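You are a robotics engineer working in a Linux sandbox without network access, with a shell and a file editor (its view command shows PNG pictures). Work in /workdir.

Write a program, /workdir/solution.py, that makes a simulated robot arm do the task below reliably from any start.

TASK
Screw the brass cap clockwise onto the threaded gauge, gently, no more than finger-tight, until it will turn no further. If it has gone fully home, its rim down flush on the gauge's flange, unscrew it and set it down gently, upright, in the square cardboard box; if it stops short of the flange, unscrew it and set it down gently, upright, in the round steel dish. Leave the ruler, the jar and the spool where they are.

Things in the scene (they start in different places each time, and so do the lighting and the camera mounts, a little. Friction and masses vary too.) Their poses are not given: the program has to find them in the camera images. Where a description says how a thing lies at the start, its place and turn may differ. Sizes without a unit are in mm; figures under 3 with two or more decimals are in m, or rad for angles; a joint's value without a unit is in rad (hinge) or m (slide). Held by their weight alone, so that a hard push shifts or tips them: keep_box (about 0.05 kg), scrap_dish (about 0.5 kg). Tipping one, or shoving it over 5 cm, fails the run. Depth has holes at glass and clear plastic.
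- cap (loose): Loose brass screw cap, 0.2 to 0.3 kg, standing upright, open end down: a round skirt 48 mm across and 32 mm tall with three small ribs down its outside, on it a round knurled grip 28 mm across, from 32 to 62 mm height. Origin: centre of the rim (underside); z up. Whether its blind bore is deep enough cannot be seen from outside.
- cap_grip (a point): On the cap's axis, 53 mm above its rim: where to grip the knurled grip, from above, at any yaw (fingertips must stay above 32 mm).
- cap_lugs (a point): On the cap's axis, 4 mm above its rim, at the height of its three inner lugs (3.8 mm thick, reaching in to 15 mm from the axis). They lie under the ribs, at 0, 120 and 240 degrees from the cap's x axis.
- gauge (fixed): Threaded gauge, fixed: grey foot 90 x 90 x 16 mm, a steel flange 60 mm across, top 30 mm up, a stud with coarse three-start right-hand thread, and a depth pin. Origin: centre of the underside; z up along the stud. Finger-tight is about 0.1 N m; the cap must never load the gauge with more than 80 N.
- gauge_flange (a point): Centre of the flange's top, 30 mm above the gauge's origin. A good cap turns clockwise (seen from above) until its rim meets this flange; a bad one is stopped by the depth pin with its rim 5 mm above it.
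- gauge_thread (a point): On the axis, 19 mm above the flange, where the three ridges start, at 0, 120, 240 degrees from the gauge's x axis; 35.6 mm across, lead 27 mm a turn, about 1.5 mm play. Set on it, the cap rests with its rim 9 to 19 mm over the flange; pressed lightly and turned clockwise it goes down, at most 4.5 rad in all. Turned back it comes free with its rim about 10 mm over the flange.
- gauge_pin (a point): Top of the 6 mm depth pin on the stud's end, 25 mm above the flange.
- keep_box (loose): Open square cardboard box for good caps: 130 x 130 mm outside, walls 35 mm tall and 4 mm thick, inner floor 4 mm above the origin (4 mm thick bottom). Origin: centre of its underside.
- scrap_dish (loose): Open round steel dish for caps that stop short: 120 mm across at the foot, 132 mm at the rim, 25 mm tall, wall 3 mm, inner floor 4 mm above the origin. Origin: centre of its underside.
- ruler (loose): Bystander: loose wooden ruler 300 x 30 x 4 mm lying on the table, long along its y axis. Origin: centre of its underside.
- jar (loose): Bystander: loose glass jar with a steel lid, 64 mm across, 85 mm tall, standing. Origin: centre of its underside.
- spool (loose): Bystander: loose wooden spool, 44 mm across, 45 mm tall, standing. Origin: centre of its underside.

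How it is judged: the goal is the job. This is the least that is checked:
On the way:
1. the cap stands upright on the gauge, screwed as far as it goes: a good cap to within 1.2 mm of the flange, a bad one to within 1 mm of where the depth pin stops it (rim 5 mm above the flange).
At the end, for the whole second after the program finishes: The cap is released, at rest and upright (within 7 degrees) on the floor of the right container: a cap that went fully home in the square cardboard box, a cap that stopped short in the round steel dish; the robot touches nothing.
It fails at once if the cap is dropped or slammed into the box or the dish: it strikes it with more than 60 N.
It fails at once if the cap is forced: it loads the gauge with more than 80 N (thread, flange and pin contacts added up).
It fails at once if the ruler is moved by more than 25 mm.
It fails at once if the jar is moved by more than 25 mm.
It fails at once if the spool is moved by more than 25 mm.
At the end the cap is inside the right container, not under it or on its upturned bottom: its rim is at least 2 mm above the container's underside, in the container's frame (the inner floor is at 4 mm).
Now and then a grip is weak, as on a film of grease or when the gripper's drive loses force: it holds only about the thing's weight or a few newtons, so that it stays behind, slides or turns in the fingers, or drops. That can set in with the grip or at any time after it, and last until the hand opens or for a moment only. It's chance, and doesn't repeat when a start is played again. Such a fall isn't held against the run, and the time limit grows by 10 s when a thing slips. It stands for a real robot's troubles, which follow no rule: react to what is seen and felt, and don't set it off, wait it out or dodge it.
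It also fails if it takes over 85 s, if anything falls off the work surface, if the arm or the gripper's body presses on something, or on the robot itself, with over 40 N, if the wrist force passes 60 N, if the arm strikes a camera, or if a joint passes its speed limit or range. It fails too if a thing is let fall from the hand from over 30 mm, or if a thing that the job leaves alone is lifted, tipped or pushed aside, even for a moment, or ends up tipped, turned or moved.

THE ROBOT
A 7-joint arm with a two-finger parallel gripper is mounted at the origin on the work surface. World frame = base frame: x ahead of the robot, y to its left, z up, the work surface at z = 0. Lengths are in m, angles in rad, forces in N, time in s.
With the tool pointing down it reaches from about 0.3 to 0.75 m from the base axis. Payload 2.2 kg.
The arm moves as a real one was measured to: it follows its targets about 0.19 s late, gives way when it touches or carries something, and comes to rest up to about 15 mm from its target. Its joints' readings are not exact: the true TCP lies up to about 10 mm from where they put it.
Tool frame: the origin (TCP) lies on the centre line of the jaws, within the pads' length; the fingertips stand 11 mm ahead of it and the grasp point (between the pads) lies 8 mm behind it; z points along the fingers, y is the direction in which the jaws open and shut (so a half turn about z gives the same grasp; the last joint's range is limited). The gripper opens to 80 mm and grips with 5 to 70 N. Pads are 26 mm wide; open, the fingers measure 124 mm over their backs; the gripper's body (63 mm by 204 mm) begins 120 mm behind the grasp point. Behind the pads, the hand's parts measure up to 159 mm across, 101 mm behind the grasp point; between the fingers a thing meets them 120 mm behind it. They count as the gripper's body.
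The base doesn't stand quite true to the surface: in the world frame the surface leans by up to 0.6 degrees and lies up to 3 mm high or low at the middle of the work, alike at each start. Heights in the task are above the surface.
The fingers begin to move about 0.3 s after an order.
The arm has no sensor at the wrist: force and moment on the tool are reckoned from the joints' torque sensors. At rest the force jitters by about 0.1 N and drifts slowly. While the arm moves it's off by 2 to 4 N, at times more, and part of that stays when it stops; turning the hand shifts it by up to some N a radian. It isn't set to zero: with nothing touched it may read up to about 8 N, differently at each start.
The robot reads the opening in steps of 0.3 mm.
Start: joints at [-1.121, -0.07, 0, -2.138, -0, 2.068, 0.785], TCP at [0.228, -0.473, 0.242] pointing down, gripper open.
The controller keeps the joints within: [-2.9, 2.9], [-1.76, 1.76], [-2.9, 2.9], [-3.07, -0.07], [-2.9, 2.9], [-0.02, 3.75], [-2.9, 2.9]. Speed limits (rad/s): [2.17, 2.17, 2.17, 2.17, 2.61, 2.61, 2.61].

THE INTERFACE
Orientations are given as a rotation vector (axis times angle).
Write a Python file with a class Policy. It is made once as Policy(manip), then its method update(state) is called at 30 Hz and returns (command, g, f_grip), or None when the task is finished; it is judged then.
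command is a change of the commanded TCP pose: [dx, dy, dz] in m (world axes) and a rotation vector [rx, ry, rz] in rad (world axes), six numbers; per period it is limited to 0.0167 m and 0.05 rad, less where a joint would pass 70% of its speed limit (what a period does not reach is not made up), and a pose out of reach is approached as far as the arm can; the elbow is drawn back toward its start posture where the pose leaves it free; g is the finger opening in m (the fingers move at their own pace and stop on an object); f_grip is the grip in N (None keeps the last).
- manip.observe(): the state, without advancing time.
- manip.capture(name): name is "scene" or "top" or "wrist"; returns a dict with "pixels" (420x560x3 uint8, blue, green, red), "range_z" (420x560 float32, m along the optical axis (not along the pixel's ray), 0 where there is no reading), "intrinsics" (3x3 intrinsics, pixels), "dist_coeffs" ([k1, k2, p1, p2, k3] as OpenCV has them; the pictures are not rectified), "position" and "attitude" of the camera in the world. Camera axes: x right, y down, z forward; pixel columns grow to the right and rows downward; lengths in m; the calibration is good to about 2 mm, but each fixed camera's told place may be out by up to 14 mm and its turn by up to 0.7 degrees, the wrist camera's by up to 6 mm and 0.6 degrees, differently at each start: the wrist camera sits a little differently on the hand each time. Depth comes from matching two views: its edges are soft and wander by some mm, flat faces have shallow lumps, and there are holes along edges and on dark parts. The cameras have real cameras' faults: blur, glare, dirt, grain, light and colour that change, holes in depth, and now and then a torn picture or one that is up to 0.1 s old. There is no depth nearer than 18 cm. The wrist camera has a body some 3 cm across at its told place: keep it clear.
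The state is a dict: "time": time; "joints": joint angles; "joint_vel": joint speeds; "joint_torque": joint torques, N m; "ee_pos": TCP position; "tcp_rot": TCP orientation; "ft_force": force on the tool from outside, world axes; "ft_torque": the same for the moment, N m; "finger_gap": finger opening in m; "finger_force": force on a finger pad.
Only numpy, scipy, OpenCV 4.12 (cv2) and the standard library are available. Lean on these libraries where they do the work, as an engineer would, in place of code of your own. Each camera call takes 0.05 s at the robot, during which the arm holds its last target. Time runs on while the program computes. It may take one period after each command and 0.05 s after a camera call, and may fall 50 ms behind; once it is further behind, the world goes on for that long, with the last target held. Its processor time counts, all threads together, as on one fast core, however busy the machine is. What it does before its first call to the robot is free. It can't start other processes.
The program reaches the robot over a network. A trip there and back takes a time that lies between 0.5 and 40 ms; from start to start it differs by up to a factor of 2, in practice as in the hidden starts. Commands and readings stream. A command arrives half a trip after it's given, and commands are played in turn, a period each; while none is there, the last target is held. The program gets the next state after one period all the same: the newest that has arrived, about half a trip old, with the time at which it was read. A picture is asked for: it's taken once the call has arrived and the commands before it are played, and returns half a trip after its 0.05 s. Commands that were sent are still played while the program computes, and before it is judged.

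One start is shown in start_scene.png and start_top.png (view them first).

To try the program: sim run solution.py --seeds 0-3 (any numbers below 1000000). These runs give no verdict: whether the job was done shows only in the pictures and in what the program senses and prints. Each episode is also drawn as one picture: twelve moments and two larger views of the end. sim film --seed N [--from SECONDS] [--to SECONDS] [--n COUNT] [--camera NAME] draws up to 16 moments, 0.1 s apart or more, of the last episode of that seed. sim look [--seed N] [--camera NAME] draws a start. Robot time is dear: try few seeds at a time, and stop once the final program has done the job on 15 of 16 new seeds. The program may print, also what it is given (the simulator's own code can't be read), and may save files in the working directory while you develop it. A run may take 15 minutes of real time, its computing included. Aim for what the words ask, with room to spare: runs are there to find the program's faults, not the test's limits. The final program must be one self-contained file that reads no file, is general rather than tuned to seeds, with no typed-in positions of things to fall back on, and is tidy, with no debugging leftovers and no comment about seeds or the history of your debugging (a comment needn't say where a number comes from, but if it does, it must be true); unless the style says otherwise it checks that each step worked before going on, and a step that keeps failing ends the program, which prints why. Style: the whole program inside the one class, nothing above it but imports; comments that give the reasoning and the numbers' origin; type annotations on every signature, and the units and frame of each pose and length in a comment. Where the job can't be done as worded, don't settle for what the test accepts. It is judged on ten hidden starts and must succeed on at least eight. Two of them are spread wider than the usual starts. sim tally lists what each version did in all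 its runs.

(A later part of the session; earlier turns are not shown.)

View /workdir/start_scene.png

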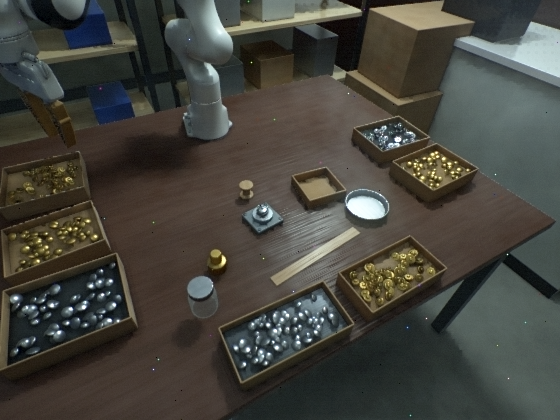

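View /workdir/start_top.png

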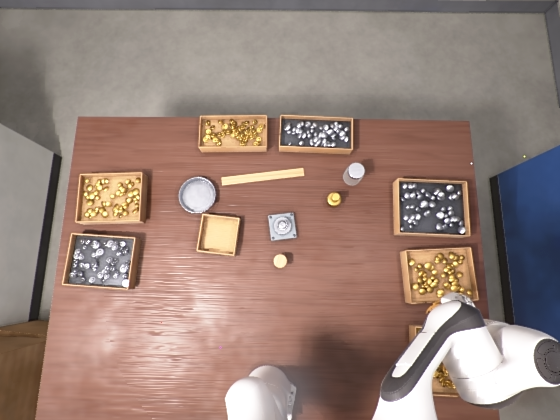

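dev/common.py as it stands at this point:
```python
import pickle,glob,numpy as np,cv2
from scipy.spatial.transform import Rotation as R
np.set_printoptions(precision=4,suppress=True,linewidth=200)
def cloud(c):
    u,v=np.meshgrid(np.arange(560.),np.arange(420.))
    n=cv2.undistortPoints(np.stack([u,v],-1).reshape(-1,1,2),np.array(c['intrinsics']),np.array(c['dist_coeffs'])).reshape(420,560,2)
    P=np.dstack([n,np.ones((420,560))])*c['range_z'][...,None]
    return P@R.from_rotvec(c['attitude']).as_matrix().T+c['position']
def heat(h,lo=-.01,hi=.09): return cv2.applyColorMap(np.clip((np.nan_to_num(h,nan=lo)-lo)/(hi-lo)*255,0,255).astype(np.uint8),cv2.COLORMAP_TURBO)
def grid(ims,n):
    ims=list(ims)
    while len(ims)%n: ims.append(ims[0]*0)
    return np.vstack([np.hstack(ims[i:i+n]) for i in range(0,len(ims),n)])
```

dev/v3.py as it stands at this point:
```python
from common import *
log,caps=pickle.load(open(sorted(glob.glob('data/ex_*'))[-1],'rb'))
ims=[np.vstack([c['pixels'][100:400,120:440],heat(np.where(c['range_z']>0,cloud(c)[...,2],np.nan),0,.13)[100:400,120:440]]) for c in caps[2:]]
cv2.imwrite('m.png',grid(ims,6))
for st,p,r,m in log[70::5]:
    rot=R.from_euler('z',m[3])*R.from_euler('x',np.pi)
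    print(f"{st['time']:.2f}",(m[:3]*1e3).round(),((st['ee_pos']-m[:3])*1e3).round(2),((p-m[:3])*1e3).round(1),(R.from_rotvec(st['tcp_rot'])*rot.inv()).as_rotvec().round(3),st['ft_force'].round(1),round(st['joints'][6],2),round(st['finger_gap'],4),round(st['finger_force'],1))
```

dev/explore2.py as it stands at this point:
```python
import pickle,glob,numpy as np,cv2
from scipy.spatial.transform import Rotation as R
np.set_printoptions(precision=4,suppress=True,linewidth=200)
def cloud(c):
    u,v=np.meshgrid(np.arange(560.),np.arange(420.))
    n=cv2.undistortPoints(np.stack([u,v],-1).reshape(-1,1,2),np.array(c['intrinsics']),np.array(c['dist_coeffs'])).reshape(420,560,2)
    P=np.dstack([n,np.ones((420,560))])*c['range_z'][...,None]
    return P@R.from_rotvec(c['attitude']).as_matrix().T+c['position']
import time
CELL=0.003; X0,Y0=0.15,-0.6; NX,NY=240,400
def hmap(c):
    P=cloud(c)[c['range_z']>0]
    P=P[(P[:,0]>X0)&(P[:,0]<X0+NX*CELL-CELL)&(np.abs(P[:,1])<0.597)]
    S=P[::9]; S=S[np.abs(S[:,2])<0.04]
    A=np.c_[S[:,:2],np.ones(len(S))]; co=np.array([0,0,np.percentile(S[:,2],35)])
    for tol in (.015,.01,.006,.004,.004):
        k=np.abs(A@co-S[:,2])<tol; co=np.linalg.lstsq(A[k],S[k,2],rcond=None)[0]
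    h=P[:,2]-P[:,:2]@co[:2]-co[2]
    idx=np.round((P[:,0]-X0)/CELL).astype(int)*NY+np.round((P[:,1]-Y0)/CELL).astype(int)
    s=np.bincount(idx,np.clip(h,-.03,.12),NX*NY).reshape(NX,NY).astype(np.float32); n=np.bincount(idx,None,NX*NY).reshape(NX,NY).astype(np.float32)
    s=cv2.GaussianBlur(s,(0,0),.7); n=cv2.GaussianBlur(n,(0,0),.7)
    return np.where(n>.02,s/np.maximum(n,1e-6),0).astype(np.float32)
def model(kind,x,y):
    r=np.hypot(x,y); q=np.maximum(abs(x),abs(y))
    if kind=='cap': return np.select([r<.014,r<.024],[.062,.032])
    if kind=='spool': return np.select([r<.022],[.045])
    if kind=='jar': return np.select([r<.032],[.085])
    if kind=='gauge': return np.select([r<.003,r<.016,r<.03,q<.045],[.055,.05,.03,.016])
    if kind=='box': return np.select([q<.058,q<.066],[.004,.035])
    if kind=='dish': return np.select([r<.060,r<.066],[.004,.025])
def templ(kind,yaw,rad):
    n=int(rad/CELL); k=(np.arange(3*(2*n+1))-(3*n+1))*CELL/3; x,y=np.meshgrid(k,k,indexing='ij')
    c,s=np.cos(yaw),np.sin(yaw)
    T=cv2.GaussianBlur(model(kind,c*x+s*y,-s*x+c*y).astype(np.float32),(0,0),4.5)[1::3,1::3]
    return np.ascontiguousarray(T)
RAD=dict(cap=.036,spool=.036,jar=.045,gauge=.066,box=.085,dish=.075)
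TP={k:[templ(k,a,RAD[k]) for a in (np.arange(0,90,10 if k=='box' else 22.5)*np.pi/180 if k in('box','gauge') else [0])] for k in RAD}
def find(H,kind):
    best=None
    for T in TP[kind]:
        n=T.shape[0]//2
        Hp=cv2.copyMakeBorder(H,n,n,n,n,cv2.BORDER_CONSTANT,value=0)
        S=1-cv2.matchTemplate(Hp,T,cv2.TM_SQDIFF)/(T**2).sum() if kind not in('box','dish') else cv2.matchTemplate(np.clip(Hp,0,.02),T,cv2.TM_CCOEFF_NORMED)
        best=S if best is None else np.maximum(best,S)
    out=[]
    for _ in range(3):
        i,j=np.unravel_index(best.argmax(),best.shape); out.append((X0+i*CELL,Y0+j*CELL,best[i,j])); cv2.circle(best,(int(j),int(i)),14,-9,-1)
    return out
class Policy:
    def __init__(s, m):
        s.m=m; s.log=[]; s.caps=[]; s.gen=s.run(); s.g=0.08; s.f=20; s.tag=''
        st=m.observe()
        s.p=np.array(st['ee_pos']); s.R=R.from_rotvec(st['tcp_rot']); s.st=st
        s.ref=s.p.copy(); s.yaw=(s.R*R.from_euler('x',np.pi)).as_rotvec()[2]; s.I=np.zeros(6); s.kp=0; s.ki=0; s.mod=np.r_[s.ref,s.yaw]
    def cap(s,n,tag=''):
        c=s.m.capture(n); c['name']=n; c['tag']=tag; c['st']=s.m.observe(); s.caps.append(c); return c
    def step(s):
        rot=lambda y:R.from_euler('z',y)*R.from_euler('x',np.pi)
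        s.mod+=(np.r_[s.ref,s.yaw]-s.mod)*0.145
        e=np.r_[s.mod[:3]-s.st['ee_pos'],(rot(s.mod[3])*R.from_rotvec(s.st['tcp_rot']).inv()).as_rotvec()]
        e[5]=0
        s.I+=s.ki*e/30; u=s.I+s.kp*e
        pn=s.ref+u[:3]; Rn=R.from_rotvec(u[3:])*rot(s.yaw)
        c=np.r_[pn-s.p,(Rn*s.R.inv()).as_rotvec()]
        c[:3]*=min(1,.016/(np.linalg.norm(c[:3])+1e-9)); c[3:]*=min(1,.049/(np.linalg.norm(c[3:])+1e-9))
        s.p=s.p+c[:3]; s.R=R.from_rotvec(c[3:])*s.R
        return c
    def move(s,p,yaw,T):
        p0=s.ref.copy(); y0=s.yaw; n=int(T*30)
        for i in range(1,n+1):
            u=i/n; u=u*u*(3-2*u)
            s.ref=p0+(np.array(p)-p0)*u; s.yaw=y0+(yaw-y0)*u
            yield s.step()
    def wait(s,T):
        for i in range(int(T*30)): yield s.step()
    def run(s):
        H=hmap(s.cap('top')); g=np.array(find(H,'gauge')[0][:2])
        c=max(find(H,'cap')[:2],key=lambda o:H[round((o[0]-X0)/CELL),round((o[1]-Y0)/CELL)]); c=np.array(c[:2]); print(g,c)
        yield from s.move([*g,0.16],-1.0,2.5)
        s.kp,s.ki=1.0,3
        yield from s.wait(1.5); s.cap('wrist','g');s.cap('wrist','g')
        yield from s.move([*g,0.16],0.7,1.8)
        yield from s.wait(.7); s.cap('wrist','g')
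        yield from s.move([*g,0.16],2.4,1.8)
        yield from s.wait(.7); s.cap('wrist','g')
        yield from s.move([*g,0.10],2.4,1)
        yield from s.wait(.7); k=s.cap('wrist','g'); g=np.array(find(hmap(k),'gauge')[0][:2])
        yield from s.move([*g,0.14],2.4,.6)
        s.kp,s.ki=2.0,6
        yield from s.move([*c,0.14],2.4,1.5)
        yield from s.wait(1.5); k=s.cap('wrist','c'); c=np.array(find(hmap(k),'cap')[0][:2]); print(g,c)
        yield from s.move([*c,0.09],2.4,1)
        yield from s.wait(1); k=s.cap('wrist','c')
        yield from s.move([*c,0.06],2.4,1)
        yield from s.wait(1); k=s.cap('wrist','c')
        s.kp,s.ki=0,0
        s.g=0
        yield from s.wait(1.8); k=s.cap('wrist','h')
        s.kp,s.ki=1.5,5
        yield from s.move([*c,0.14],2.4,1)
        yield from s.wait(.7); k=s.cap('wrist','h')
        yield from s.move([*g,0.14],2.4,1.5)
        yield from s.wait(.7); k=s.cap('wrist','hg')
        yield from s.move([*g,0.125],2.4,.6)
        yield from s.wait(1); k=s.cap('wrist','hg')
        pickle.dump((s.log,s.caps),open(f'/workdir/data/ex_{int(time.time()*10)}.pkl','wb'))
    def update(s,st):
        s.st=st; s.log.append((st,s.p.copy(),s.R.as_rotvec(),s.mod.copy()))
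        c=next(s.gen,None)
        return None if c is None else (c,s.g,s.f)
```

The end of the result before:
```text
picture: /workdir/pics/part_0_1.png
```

```bash
cd /workdir; cat > dev/id.py <<'E'
from common import *
from scipy.optimize import least_squares
log,caps=pickle.load(open(sorted(glob.glob('data/ex_*'))[0],'rb'))
t=np.array([l[0]['time'] for l in log]); P=np.array([l[0]['ee_pos'] for l in log]); C=np.array([l[1] for l in log])
def sim(p,c,tt,x0):
    T,m,d,fr=p; g=np.arange(tt[0],tt[-1],.002); u=np.interp(g-d,t,c); x=x0;v=0;o=[]
    for k in u:
        a=(k-x-T*v); v+=a/m*.002; v=np.sign(v)*max(0,abs(v)-fr/m*.002); x+=v*.002;o.append(x)
    return np.interp(tt,g,o)
for ax,(a,b) in [(0,(.5,3.8)),(1,(.5,3.8)),(2,(4,6))]:
    k=(t>a)&(t<b); r=least_squares(lambda p:sim(p,C[:,ax],t[k],P[k,ax][0])-P[k,ax],[.12,.01,.03,.003],bounds=([0,.001,0,0],[1,1,.3,.02]),x_scale=[.1,.01,.03,.003])
    print(ax,r.x,np.std(r.fun))
print(np.diff(t)[20:50]); print(np.std(np.diff(P[-8:],axis=0),0))
E
python3 dev/id.py
```

```text
0 [0.0978 0.001  0.     0.0078] 0.0027557273022237503
1 [0.2013 0.0314 0.     0.0044] 0.0015388177666974827
2 [0.1445 0.0142 0.0603 0.0028] 0.00022715259195169423
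[0.0333 0.0334 0.0333 0.0333 0.0334 0.0333 0.0333 0.0334 0.0333 0.0333 0.0334 0.0333 0.0333 0.0334 0.0333 0.0333 0.0334 0.0333 0.0333 0.0334 0.0333 0.0333 0.0334 0.0333 0.0333 0.0334 0.0333 0.0333
 0.0334 0.0333]
[0. 0. 0.]
```

```bash
cd /workdir; python3 - <<'E'
s=open('dev/explore2.py').read()
s=s.replace("s.I+=s.ki*e/30; u=s.I+s.kp*e","""slow=np.linalg.norm(s.mod[:3]-s.ref)<0.012
        if slow and s.ki:
            s.I+=2*e/30; s.I[:3]+=s.ki*np.clip(e[:3],-.001,.001)/30
        s.I=np.clip(s.I,-np.r_[[.018]*3,[.04]*3],np.r_[[.018]*3,[.04]*3]); u=s.I+s.kp*np.clip(e,-.005,.005)""")
s=s.replace("s.kp,s.ki=1.0,3","s.kp,s.ki=.3,0.01").replace("s.kp,s.ki=2.0,6","s.kp,s.ki=.3,3").replace("s.kp,s.ki=1.5,5","s.kp,s.ki=.3,3")
s=s.replace("s.caps.append(c); return c","s.caps.append(c); pickle.dump((s.log,s.caps),open('/workdir/data/ex_2.pkl','wb')); return c")
s=s.replace("        pickle.dump((s.log,s.caps),open(f'/workdir/data/ex_{int(time.time()*10)}.pkl','wb'))\n","")
open('dev/explore2.py','w').write(s)
E
sim run dev/explore2.py --seeds 1; python3 dev/v3.py
```

View /workdir/m.png

```text
seed 1: ran (27.92 s, 0.12 s of it while the program computed)
  peaks (forces smoothed over 0.04 s; joint_speed as a share of its limit): {'wrist_N': 3.36, 'joint_speed': 0.53}
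  printed:
    [ 0.639 -0.012] [ 0.519 -0.159]
    [ 0.651 -0.042] [ 0.537 -0.192]
seed 1 drawn, picture: /workdir/pics/film_17_1.png
1 run
2.39 [610. -44. 166.] [-7.11 11.9   1.1 ] [23.6 26.4 -4.7] [ 0.011 -0.013  0.015] [ 1.7 -1.3 -1.9] 1.79 0.0799 0.0
2.56 [625. -27. 163.] [-4.2  13.28 -1.13] [13.7 15.4 -2.8] [ 0.015 -0.011  0.015] [ 0.4 -1.8 -1.7] 1.82 0.0799 0.0
2.73 [633. -19. 161.] [-1.89 12.05 -2.82] [ 7.7  4.  -0.2] [ 0.018 -0.008  0.014] [-0.2 -1.7 -2.8] 1.83 0.0799 0.0
2.89 [636. -15. 161.] [-1.57  4.91 -2.46] [ 4.7 -2.8  1.4] [ 0.013 -0.005  0.009] [-0.6 -1.6 -2.1] 1.83 0.0799 0.0
3.06 [638. -13. 160.] [-1.99 -1.75 -0.75] [ 3.9 -3.3  1.8] [ 0.006 -0.003  0.002] [ 0.1 -1.6 -1.1] 1.83 0.0799 0.0
3.23 [638. -13. 160.] [-1.86 -3.21  0.25] [ 3.8 -2.4  1.7] [-0.001 -0.002  0.003] [ 0.1 -1.4 -1.4] 1.83 0.0799 0.0
3.39 [639. -12. 160.] [-1.51 -2.    0.17] [ 4.  -2.1  1.6] [-0.006 -0.002  0.007] [-0.6 -1.7 -1.2] 1.83 0.0799 0.0
3.56 [639. -12. 160.] [-1.06 -2.34 -0.21] [ 4.2 -1.7  1.8] [-0.011 -0.001  0.008] [ 0.2 -1.1 -1.5] 1.83 0.0799 0.0
3.73 [639. -12. 160.] [-0.57 -3.8  -0.34] [ 4.2 -0.3  1.9] [-0.016 -0.001  0.007] [ 0.4 -0.7 -2.2] 1.83 0.0799 0.0
3.89 [639. -12. 160.] [-0.19 -4.5  -0.26] [4.2 1.3 2. ] [-0.02  -0.001  0.007] [ 0.1 -0.2 -2.4] 1.83 0.0799 0.0
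4.06 [639. -12. 160.] [-0.02 -3.34 -0.25] [4.2 2.4 2.1] [-0.018 -0.001  0.004] [-0.2 -0.4 -2.7] 1.83 0.0799 0.0
4.37 [639. -12. 160.] [ 0.1  -1.71 -0.34] [4.1 2.6 2.3] [-0.013 -0.    -0.014] [-0.5 -0.9 -3.1] 1.83 0.0799 0.0
4.53 [639. -12. 160.] [ 0.09 -1.61 -0.38] [4.1 3.1 2.4] [-0.01  -0.    -0.038] [-0.3 -1.9 -3.7] 1.8 0.0799 0.0
4.70 [639. -12. 160.] [ 0.14 -1.18 -0.25] [4.  3.5 2.5] [-0.007 -0.    -0.051] [-0.1 -2.  -2.1] 1.7 0.0799 0.0
4.87 [639. -12. 160.] [ 0.22 -1.07 -0.14] [4.  3.8 2.5] [-0.006 -0.    -0.055] [ 2.5 -2.1 -0.1] 1.55 0.0799 0.0
5.03 [639. -12. 160.] [ 0.3  -0.86 -0.04] [3.8 4.1 2.5] [-0.006 -0.    -0.053] [ 2.8 -1.4 -0.3] 1.36 0.0799 0.0
5.20 [639. -12. 160.] [0.36 0.71 0.24] [3.7 3.8 2.4] [-0.003 -0.001 -0.048] [3.4 1.7 0. ] 1.14 0.0799 0.0
5.37 [639. -12. 160.] [0.45 1.42 0.48] [3.6 3.1 2.2] [ 0.003 -0.001 -0.041] [2.6 2.3 0. ] 0.91 0.0799 0.0
5.53 [639. -12. 160.] [0.42 1.47 0.44] [3.4 2.6 2. ] [ 0.007 -0.001 -0.032] [ 3.   3.5 -1. ] 0.68 0.0799 0.0
5.70 [639. -12. 160.] [0.42 1.97 0.38] [3.3 1.9 1.9] [ 0.011 -0.001 -0.022] [ 0.7  3.7 -0.7] 0.48 0.0799 0.0
5.87 [639. -12. 160.] [0.42 2.42 0.39] [3.1 1.  1.8] [ 0.012 -0.001 -0.008] [ 0.6  3.8 -1.3] 0.31 0.0799 0.0
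6.03 [639. -12. 160.] [0.43 2.44 0.4 ] [3.  0.2 1.7] [ 0.012 -0.001  0.007] [-0.7  5.  -0.6] 0.2 0.0799 0.0
6.20 [639. -12. 160.] [0.41 2.43 0.38] [ 2.8 -0.6  1.5] [ 0.012 -0.001  0.009] [-1.3  6.  -1.3] 0.15 0.0799 0.0
6.37 [639. -12. 160.] [0.35 1.22 0.19] [ 2.7 -1.1  1.5] [ 0.011 -0.001 -0.001] [-1.8  6.2 -1.7] 0.14 0.0799 0.0
6.53 [639. -12. 160.] [ 0.15 -0.32 -0.42] [ 2.7 -0.7  1.6] [ 0.006  0.    -0.008] [-0.9  6.8 -1.3] 0.13 0.0799 0.0
6.70 [639. -12. 160.] [ 0.14 -0.17 -0.89] [ 2.7 -0.5  2. ] [ 0.002  0.001 -0.011] [-0.6  7.1 -0.9] 0.13 0.0799 0.0
6.93 [639. -12. 160.] [ 0.52 -0.07 -0.94] [ 2.4 -0.6  2.4] [-0.004  0.001 -0.022] [ 0.1  7.6 -1.1] 0.13 0.0799 0.0
7.10 [639. -12. 160.] [ 0.68 -0.92 -0.92] [ 2.2 -0.3  2.7] [-0.006  0.    -0.042] [ 0.   6.4 -1. ] 0.1 0.0799 0.0
7.27 [639. -12. 160.] [ 0.73 -1.26 -0.87] [1.9 0.3 3. ] [-0.006  0.    -0.054] [-1.1  6.3 -1. ] 0.0 0.0799 0.0
7.43 [639. -12. 160.] [ 0.76 -1.29 -0.85] [1.7 0.7 3.2] [-0.006  0.    -0.059] [-2.3  7.2 -1.1] -0.15 0.0799 0.0
7.60 [639. -12. 160.] [ 0.76 -0.94 -0.83] [1.4 1.1 3.5] [-0.006  0.    -0.057] [-2.3  8.1 -1.3] -0.34 0.0799 0.0
7.77 [639. -12. 160.] [ 0.91  0.99 -0.48] [1.1 0.6 3.7] [-0.003 -0.    -0.052] [-2.1  7.5  1. ] -0.56 0.0799 0.0
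7.93 [639. -12. 160.] [1.07 1.84 0.1 ] [ 0.8 -0.2  3.6] [ 0.002 -0.001 -0.045] [-4.4  5.7 -1. ] -0.79 0.0799 0.0
8.10 [639. -12. 160.] [1.13 1.43 0.63] [ 0.3 -0.7  3.3] [ 0.007 -0.002 -0.036] [-5.7  6.3  0.1] -1.01 0.0799 0.0
8.27 [639. -12. 160.] [0.85 1.57 0.95] [ 0.1 -1.1  3. ] [ 0.01  -0.001 -0.025] [-8.3  6.3 -1.3] -1.22 0.0799 0.0
8.43 [639. -12. 160.] [0.62 2.03 1.03] [-0.1 -1.9  2.6] [ 0.011 -0.001 -0.011] [-8.3  5.3 -2.3] -1.38 0.0799 0.0
8.60 [639. -12. 160.] [0.48 2.06 1.  ] [-0.2 -2.6  2.3] [ 0.011 -0.     0.004] [-8.9  5.1 -0.7] -1.5 0.0799 0.0
8.77 [639. -12. 160.] [0.47 2.06 1.01] [-0.4 -3.3  1.9] [ 0.011 -0.     0.006] [-8.7  4.9 -0.9] -1.55 0.0799 0.0
8.93 [639. -12. 160.] [0.4  0.97 0.8 ] [-0.5 -3.7  1.6] [ 0.01   0.    -0.004] [-9.5  4.9 -0.5] -1.56 0.0799 0.0
9.10 [639. -12. 160.] [ 0.21 -0.45  0.2 ] [-0.6 -3.3  1.6] [ 0.005  0.001 -0.011] [-9.   4.7 -0.8] -1.56 0.0799 0.0
9.27 [639. -12. 160.] [ 0.07 -0.31 -0.38] [-0.6 -3.1  1.8] [ 0.     0.002 -0.014] [-8.9  5.  -0.5] -1.56 0.0799 0.0
9.51 [639. -12. 159.] [-0.1  -0.37  0.28] [-0.5 -3.  -1.5] [-0.005  0.003 -0.014] [-8.9  5.  -0.1] -1.56 0.0799 0.0
9.68 [639. -12. 153.] [-0.38 -1.89  4.96] [-0.4 -2.4 -9.5] [-0.008  0.005 -0.014] [-8.3  5.6  0.6] -1.57 0.0799 0.0
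9.84 [639. -12. 143.] [-2.37 -2.65  7.4 ] [  0.3  -1.6 -15.6] [-0.01   0.013 -0.014] [-9.8  4.7  1. ] -1.57 0.0799 0.0
10.01 [639. -12. 131.] [-2.7  -2.03  4.03] [  0.4  -1.7 -17.5] [-0.01   0.015 -0.013] [-8.9  4.  -1. ] -1.57 0.0799 0.0
10.18 [639. -12. 118.] [-2.64 -1.85 -0.32] [  0.4  -1.8 -15.5] [-0.01   0.017 -0.013] [-6.4  4.1  0.3] -1.57 0.0799 0.0
10.34 [639. -12. 109.] [-2.49 -2.23 -3.39] [ 0.9 -1.3 -9.1] [-0.01   0.019 -0.012] [-7.5  4.1 -0.6] -1.57 0.0799 0.0
10.51 [639. -12. 104.] [-1.56 -2.62 -3.91] [ 1.4 -0.4 -2.6] [-0.012  0.016 -0.011] [-6.9  5.3  0.4] -1.57 0.0799 0.0
10.68 [639. -12. 102.] [ 0.21 -2.69 -1.59] [ 1.2  0.5 -0.1] [-0.014  0.01  -0.009] [-7.5  4.9 -0.5] -1.57 0.0799 0.0
10.84 [639. -12. 101.] [ 1.62 -1.97 -0.47] [0.5 1.2 0.8] [-0.011  0.005 -0.008] [-6.8  4.6 -0.4] -1.57 0.0799 0.0
11.01 [639. -12. 100.] [ 1.87 -1.25 -0.89] [-0.3  1.5  1.4] [-0.007  0.003 -0.008] [-6.7  4.6 -0.6] -1.58 0.0799 0.0
11.30 [639. -13. 101.] [ 1.12 -0.05 -3.07] [ 0.6 -1.5  6.8] [-0.003  0.002 -0.008] [-6.7  4.4 -1. ] -1.59 0.0799 0.0
11.47 [642. -18. 109.] [-0.45  3.13 -8.34] [ 3.4 -8.8 16.2] [-0.002 -0.    -0.007] [-6.3  4.8 -1.6] -1.59 0.0799 0.0
11.63 [645. -27. 120.] [ 0.16  1.66 -8.93] [  4.3 -11.2  19.4] [-0.005 -0.014 -0.008] [-8.4  4.9 -2.9] -1.61 0.0799 0.0
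11.80 [648. -35. 131.] [ 1.42 -2.94 -2.01] [ 2.2 -5.9 14.1] [-0.008 -0.019 -0.009] [-9.5  3.9 -2.9] -1.64 0.0799 0.0
11.97 [648. -41. 136.] [ 4.13 -2.99  3.38] [-6.  -3.9  6.9] [-0.007 -0.021 -0.009] [-7.5  3.  -1.4] -1.65 0.0799 0.0
12.13 [641. -48. 138.] [8.01 3.55 0.74] [-14.3  -9.6   4.3] [-0.005 -0.015 -0.008] [-7.2  3.9 -1.1] -1.65 0.0799 0.0
12.30 [629. -60. 139.] [10.9   5.   -3.57] [-20.7 -14.4   4.6] [-0.004 -0.003 -0.006] [-7.4  5.2  0.9] -1.68 0.0799 0.0
12.47 [613. -75. 140.] [10.11  1.72 -4.12] [-25.3 -18.1   4.5] [-0.003  0.011 -0.007] [-7.6  5.6  0.9] -1.71 0.0799 0.0
12.63 [593. -93. 140.] [ 8.6  -1.13 -2.19] [-27.7 -19.4   3.7] [-0.001  0.017 -0.008] [-8.3  6.7  0.9] -1.75 0.0799 0.0
12.80 [ 573. -111.  140.] [ 6.26 -2.61 -1.65] [-27.8 -18.8   3.3] [-0.001  0.019 -0.008] [-8.9  5.3 -1.5] -1.79 0.0799 0.0
12.97 [ 554. -128.  140.] [ 3.11 -3.43 -2.04] [-25.4 -16.2   3.4] [-0.     0.021 -0.008] [-7.2  5.1 -1.3] -1.83 0.0799 0.0
13.13 [ 538. -142.  140.] [-0.43 -4.39 -1.92] [-19.8 -11.3   3.4] [ 0.001  0.023 -0.008] [-7.9  3.8 -0.3] -1.87 0.0799 0.0
13.30 [ 528. -151.  140.] [-3.76 -4.83 -1.19] [-11.1  -4.3   3.2] [ 0.001  0.022 -0.008] [-7.9  5.6 -0.2] -1.89 0.0799 0.0
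13.47 [ 523. -155.  140.] [-4.08 -2.83 -0.42] [-3.9  1.6  3.6] [ 0.001  0.02  -0.007] [-6.8  5.1  0.4] -1.9 0.0799 0.0
13.63 [ 521. -157.  140.] [-1.17 -0.72 -0.07] [-1.1  3.8  3.7] [ 0.001  0.014 -0.008] [-7.2  4.8 -0.2] -1.9 0.0799 0.0
13.80 [ 520. -158.  140.] [ 0.9   0.24 -0.39] [-0.7  4.6  3.9] [ 0.001  0.008 -0.008] [-6.9  5.5 -1. ] -1.9 0.0799 0.0
13.97 [ 519. -159.  140.] [ 1.33  0.93 -0.65] [-1.4  4.3  4.4] [ 0.001  0.005 -0.008] [-7.6  5.8 -1.3] -1.9 0.0799 0.0
14.13 [ 519. -159.  140.] [ 0.8   1.46 -0.27] [-1.9  3.4  4.8] [ 0.     0.002 -0.007] [-7.5  5.7 -1.2] -1.9 0.0799 0.0
14.30 [ 519. -159.  140.] [0.18 1.72 0.47] [-2.1  2.4  4.6] [ 0.     0.001 -0.006] [-7.4  5.7 -1.3] -1.91 0.0799 0.0
14.47 [ 519. -159.  140.] [-0.27  1.09  0.69] [-1.9  1.5  3.9] [ 0.     0.    -0.006] [-7.9  5.9 -1.6] -1.91 0.0799 0.0
14.63 [ 519. -159.  140.] [-0.63 -0.    0.44] [-1.4  1.3  3.5] [ 0.     0.    -0.006] [-7.6  6.2 -1.6] -1.91 0.0799 0.0
14.93 [ 519. -159.  140.] [-0.69 -0.51  0.41] [-0.7  1.7  3.1] [-0.    -0.    -0.006] [-7.8  6.5 -1.2] -1.91 0.0799 0.0
15.09 [ 520. -160.  138.] [-1.14  0.55  2.06] [ 1.4 -0.9 -1.6] [-0.    -0.001 -0.006] [-7.9  6.2 -1.1] -1.91 0.0799 0.0
15.26 [ 522. -164.  133.] [-2.71  2.88  6.39] [ 4.8 -6.  -9.3] [-0.001 -0.005 -0.006] [-7.9  6.6 -1.8] -1.91 0.0799 0.0
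15.43 [ 525. -169.  124.] [-4.72  3.16  7.39] [  6.9  -9.  -13.3] [-0.001 -0.008 -0.005] [-7.7  5.4  0.1] -1.92 0.0799 0.0
15.59 [ 529. -176.  114.] [-7.84  2.45  3.12] [  7.4  -9.6 -14.4] [-0.001 -0.007 -0.006] [-9.3  4.1 -1.9] -1.94 0.0799 0.0
15.76 [ 532. -183.  103.] [-8.65  1.83 -0.29] [  6.7  -8.2 -11.8] [ 0.    -0.005 -0.006] [-9.6  6.2 -1.3] -1.95 0.0799 0.0
15.93 [ 535. -188.   96.] [-7.46  0.69 -2.49] [ 7.8 -5.6 -6.1] [ 0.    -0.004 -0.005] [-11.    6.1  -1.9] -1.96 0.0799 0.0
16.09 [ 536. -190.   93.] [-4.57 -0.4  -2.72] [ 9.3 -3.4 -1. ] [ 0.    -0.003 -0.006] [-11.1   3.7  -0.5] -1.96 0.0799 0.0
16.26 [ 537. -191.   91.] [-0.25 -1.13 -0.06] [ 9.  -1.7  0.8] [-0.002 -0.008 -0.006] [-11.    4.4  -0.7] -1.96 0.0799 0.0
16.43 [ 537. -192.   91.] [ 1.75 -1.41  1.73] [ 7.4 -0.1  0.2] [-0.003 -0.012 -0.006] [-10.4   3.7  -0.9] -1.96 0.0799 0.0
16.59 [ 537. -192.   90.] [ 1.55 -0.57  1.27] [ 6.2  0.7 -0.5] [-0.003 -0.01  -0.005] [-10.5   4.1  -0.6] -1.96 0.0799 0.0
16.76 [ 537. -192.   90.] [1.15 0.28 0.05] [ 5.3  0.7 -0.6] [-0.002 -0.008 -0.004] [-10.5   3.9  -0. ] -1.96 0.0799 0.0
17.00 [ 537. -192.   90.] [ 0.8   0.56 -0.76] [ 4.6  0.3 -0.1] [-0.001 -0.007 -0.003] [-10.7   4.    0.2] -1.96 0.0799 0.0
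17.17 [ 537. -192.   89.] [0.79 0.54 0.26] [ 3.9 -0.2 -2.1] [-0.001 -0.007 -0.004] [-10.7   3.8   0.2] -1.96 0.0799 0.0
17.33 [ 537. -192.   86.] [0.13 0.33 2.29] [ 3.5 -0.5 -6.7] [-0.    -0.005 -0.004] [-10.2   4.1  -0.1] -1.96 0.0799 0.0
17.50 [ 537. -192.   80.] [-2.26  0.55  2.23] [  4.6  -0.8 -10.7] [ 0.002  0.004 -0.005] [-8.6  3.9 -0.2] -1.96 0.0799 0.0
17.67 [ 537. -192.   74.] [-4.12  1.15  0.11] [  7.   -1.7 -12.3] [ 0.005  0.013 -0.005] [-9.2  5.  -0.5] -1.96 0.0799 0.0
17.83 [ 537. -192.   68.] [-2.91  0.95 -2.65] [  8.5  -2.6 -10.5] [ 0.004  0.011 -0.005] [-8.6  7.   0.8] -1.96 0.0799 0.0
18.00 [ 537. -192.   64.] [-1.47  0.29 -4.71] [ 9.3 -3.  -5.4] [ 0.003  0.009 -0.005] [-9.4  5.8 -0. ] -1.96 0.0799 0.0
18.17 [ 537. -192.   62.] [-0.11 -0.46 -3.87] [ 9.6 -2.7 -1.4] [ 0.003  0.006 -0.005] [-9.5  5.1  0.1] -1.96 0.0799 0.0
18.33 [ 537. -192.   61.] [ 1.57 -0.88 -1.69] [ 8.6 -2.   0.3] [ 0.002  0.003 -0.005] [-9.4  4.  -0.1] -1.96 0.0799 0.0
18.50 [ 537. -192.   60.] [ 2.08 -0.57 -1.06] [ 7.3 -1.4  1.4] [ 0.002  0.002 -0.005] [-9.9  4.2  0. ] -1.96 0.0799 0.0
18.67 [ 537. -192.   60.] [ 2.19 -0.28 -0.87] [ 6.  -1.2  2.3] [ 0.002  0.002 -0.004] [-9.6  4.  -0.3] -1.96 0.0799 0.0
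18.83 [ 537. -192.   60.] [ 2.27 -0.33 -0.74] [ 4.8 -0.9  3.1] [ 0.002  0.002 -0.004] [-9.7  4.  -0.2] -1.96 0.0799 0.0
19.07 [ 537. -192.   60.] [ 2.29 -0.56 -0.69] [ 4.4 -0.8  3.3] [ 0.002  0.001 -0.005] [-9.4  3.5 -0.2] -1.96 0.0799 0.0
19.23 [ 537. -192.   60.] [ 2.35 -0.5  -0.65] [ 4.4 -0.8  3.4] [ 0.002  0.001 -0.005] [-9.3  3.3 -0.3] -1.96 0.0799 0.0
19.40 [ 537. -192.   60.] [ 2.36 -0.42 -0.66] [ 4.4 -0.8  3.4] [ 0.002  0.001 -0.005] [-9.   3.4 -0.3] -1.96 0.0778 0.0
19.57 [ 537. -192.   60.] [ 2.37 -0.43 -0.64] [ 4.4 -0.8  3.4] [ 0.003  0.001 -0.005] [-9.1  3.2 -0.2] -1.96 0.0625 0.0
19.73 [ 537. -192.   60.] [ 2.37 -0.4  -0.66] [ 4.4 -0.8  3.4] [ 0.003  0.001 -0.005] [-9.3  3.2 -0.2] -1.96 0.0461 0.0
19.90 [ 537. -192.   60.] [ 2.65 -0.21 -0.6 ] [ 4.4 -0.8  3.4] [ 0.003  0.    -0.004] [-8.9  3.3 -0.2] -1.96 0.0293 0.1
20.07 [ 537. -192.   60.] [ 2.74 -0.06 -0.59] [ 4.4 -0.8  3.4] [ 0.003  0.    -0.004] [-9.1  3.1 -0.6] -1.96 0.0248 20.0
20.23 [ 537. -192.   60.] [ 2.74 -0.08 -0.58] [ 4.4 -0.8  3.4] [ 0.003  0.    -0.004] [-8.9  3.2 -0.8] -1.96 0.0248 20.0
20.40 [ 537. -192.   60.] [ 2.76 -0.05 -0.58] [ 4.4 -0.8  3.4] [ 0.003  0.    -0.004] [-9.   3.  -0.7] -1.96 0.0248 20.0
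20.57 [ 537. -192.   60.] [ 2.74 -0.07 -0.57] [ 4.4 -0.8  3.4] [ 0.003  0.    -0.004] [-8.9  3.  -0.8] -1.96 0.0248 20.0
20.73 [ 537. -192.   60.] [ 2.73 -0.05 -0.6 ] [ 4.4 -0.8  3.4] [ 0.003  0.    -0.004] [-9.   2.9 -0.5] -1.96 0.0248 20.0
20.97 [ 537. -192.   60.] [ 2.76 -0.09 -0.75] [ 3.  -0.7  4.7] [ 0.003 -0.    -0.004] [-8.8  3.  -0.6] -1.96 0.0248 20.0
21.13 [ 537. -192.   64.] [ 2.78 -0.09 -4.36] [ 1.6 -0.7 13.4] [ 0.003 -0.    -0.004] [-9.1  2.9 -2.3] -1.96 0.0248 20.0
21.30 [ 537. -192.   74.] [  4.01  -0.79 -11.27] [ 0.6 -0.5 22.7] [ 0.002 -0.005 -0.005] [-9.   4.5 -4.2] -1.96 0.0248 20.0
21.47 [ 537. -192.   89.] [  4.92  -1.19 -12.55] [ 0.1 -0.2 27.5] [ 0.    -0.012 -0.005] [-9.5  4.6 -3.9] -1.96 0.0248 20.0
21.63 [ 537. -192.  106.] [ 3.3  -0.38 -8.86] [ 0.5 -0.4 28.4] [ 0.001 -0.013 -0.005] [-8.8  4.1 -4.3] -1.96 0.0248 20.0
21.80 [ 537. -192.  121.] [ 2.18  0.26 -3.51] [ 0.9 -0.7 24.7] [ 0.001 -0.015 -0.005] [-7.3  5.2 -4. ] -1.96 0.0248 20.0
21.97 [ 537. -192.  131.] [1.88 0.47 1.44] [ 0.3 -1.  16.4] [ 0.001 -0.018 -0.005] [-10.1   4.1  -5. ] -1.96 0.0248 20.0
22.13 [ 537. -192.  136.] [0.93 0.73 1.69] [-0.5 -1.5 10.1] [ 0.002 -0.016 -0.005] [-8.7  4.3 -4.9] -1.96 0.0248 20.0
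22.30 [ 537. -192.  138.] [-0.68  1.09 -0.92] [-0.3 -2.3  8.7] [ 0.003 -0.011 -0.005] [-8.1  3.9 -4. ] -1.96 0.0248 20.0
22.47 [ 537. -192.  139.] [-1.81  1.42 -2.14] [ 1.  -3.3  9.2] [ 0.005 -0.007 -0.006] [-8.3  4.  -4. ] -1.96 0.0248 20.0
22.71 [ 537. -192.  140.] [-1.13  1.17 -0.09] [ 2.3 -4.1  9.7] [ 0.006 -0.005 -0.006] [-8.4  5.1 -4.2] -1.96 0.0248 20.0
22.88 [ 539. -190.  140.] [-1.99 -1.36  1.25] [7.  1.5 8.3] [ 0.006 -0.005 -0.005] [-8.1  4.9 -3.4] -1.96 0.0248 20.0
23.04 [ 545. -182.  140.] [-5.37 -5.38  2.02] [14.5 10.9  7.4] [ 0.007 -0.006  0.002] [-10.7   4.8  -2.5] -1.96 0.0248 20.0
23.21 [ 555. -168.  140.] [-6.08 -4.88  2.28] [19.7 17.8  7.2] [ 0.01  -0.007  0.008] [-8.   4.1 -3.5] -1.94 0.0248 20.0
23.38 [ 570. -149.  140.] [-5.28 -1.27  2.24] [23.6 22.9  7.2] [ 0.014 -0.008  0.01 ] [-8.8  2.4 -3.6] -1.9 0.0248 20.0
23.54 [ 587. -127.  140.] [-4.6   2.24  2.49] [25.6 25.   7.1] [ 0.018 -0.008  0.01 ] [-8.6  5.5 -4. ] -1.85 0.0248 20.0
23.71 [ 604. -104.  140.] [-4.1   4.06  2.81] [25.7 24.3  7. ] [ 0.019 -0.008  0.011] [-7.3  4.  -3.8] -1.8 0.0248 20.0
23.88 [621. -82. 140.] [-3.27  5.06  2.73] [23.6 21.1  7. ] [ 0.02  -0.007  0.011] [-8.9  3.4 -4. ] -1.76 0.0248 20.0
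24.04 [634. -64. 140.] [-1.73  6.22  2.26] [19.1 14.9  7.1] [ 0.02  -0.006  0.011] [-8.5  4.1 -4.7] -1.72 0.0248 20.0
24.21 [643. -52. 140.] [0.62 7.47 1.49] [11.8  5.9  7.4] [ 0.02  -0.005  0.011] [-9.   4.8 -3.6] -1.7 0.0248 20.0
24.38 [647. -47. 140.] [1.69 6.42 0.49] [ 6.5 -2.3  6.8] [ 0.021 -0.004  0.011] [-9.7  5.4 -3. ] -1.69 0.0248 20.0
24.54 [649. -44. 140.] [ 0.22  1.88 -0.25] [ 4.1 -6.   7. ] [ 0.017 -0.002  0.01 ] [-9.2  5.2 -3.8] -1.69 0.0248 20.0
24.71 [650. -43. 140.] [-1.05 -1.79 -0.34] [ 4.1 -5.9  7.3] [ 0.012 -0.001  0.01 ] [-8.8  5.9 -3.4] -1.69 0.0248 20.0
24.88 [651. -42. 140.] [-1.24 -2.17  0.06] [ 4.7 -4.9  7.4] [ 0.008 -0.001  0.009] [-8.6  5.  -3.2] -1.68 0.0248 20.0
25.11 [651. -42. 139.] [-0.49  0.7   1.6 ] [ 5.  -5.6  4.2] [ 0.004 -0.001  0.01 ] [-7.6  5.2 -3.5] -1.68 0.0248 20.0
25.27 [651. -42. 136.] [-1.02  0.57  2.79] [ 5.5 -6.5 -0.6] [0.002 0.002 0.009] [-7.6  5.8 -2.3] -1.68 0.0248 20.0
25.44 [651. -42. 131.] [-3.02 -0.91  1.2 ] [ 7.1 -6.1 -2.5] [0.002 0.012 0.007] [-7.8  5.4 -2.4] -1.68 0.0248 20.0
25.61 [651. -42. 128.] [-4.19 -1.35 -2.67] [ 9.3 -5.   0.8] [0.001 0.019 0.007] [-7.5  4.9 -3.2] -1.68 0.0248 20.0
25.77 [651. -42. 126.] [-2.47 -0.39 -4.21] [10.6 -4.4  4.9] [0.    0.017 0.008] [-7.   5.3 -3.2] -1.68 0.0248 20.0
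25.94 [651. -42. 126.] [ 0.11  0.48 -1.79] [10.8 -4.7  6.6] [-0.001  0.011  0.009] [-7.6  5.6 -3.9] -1.67 0.0248 20.0
26.11 [651. -42. 125.] [ 2.05  0.06 -0.37] [ 9.4 -5.1  7.2] [-0.002  0.006  0.009] [-7.6  4.1 -4.8] -1.67 0.0248 20.0
26.27 [651. -42. 125.] [ 2.82 -1.05  0.02] [ 7.9 -4.4  7.4] [-0.003  0.003  0.008] [-7.6  4.8 -4.7] -1.67 0.0248 20.0
26.44 [651. -42. 125.] [ 3.16 -1.35  0.17] [ 6.2 -3.3  7.3] [-0.004  0.002  0.008] [-7.7  4.7 -5. ] -1.67 0.0248 20.0
```

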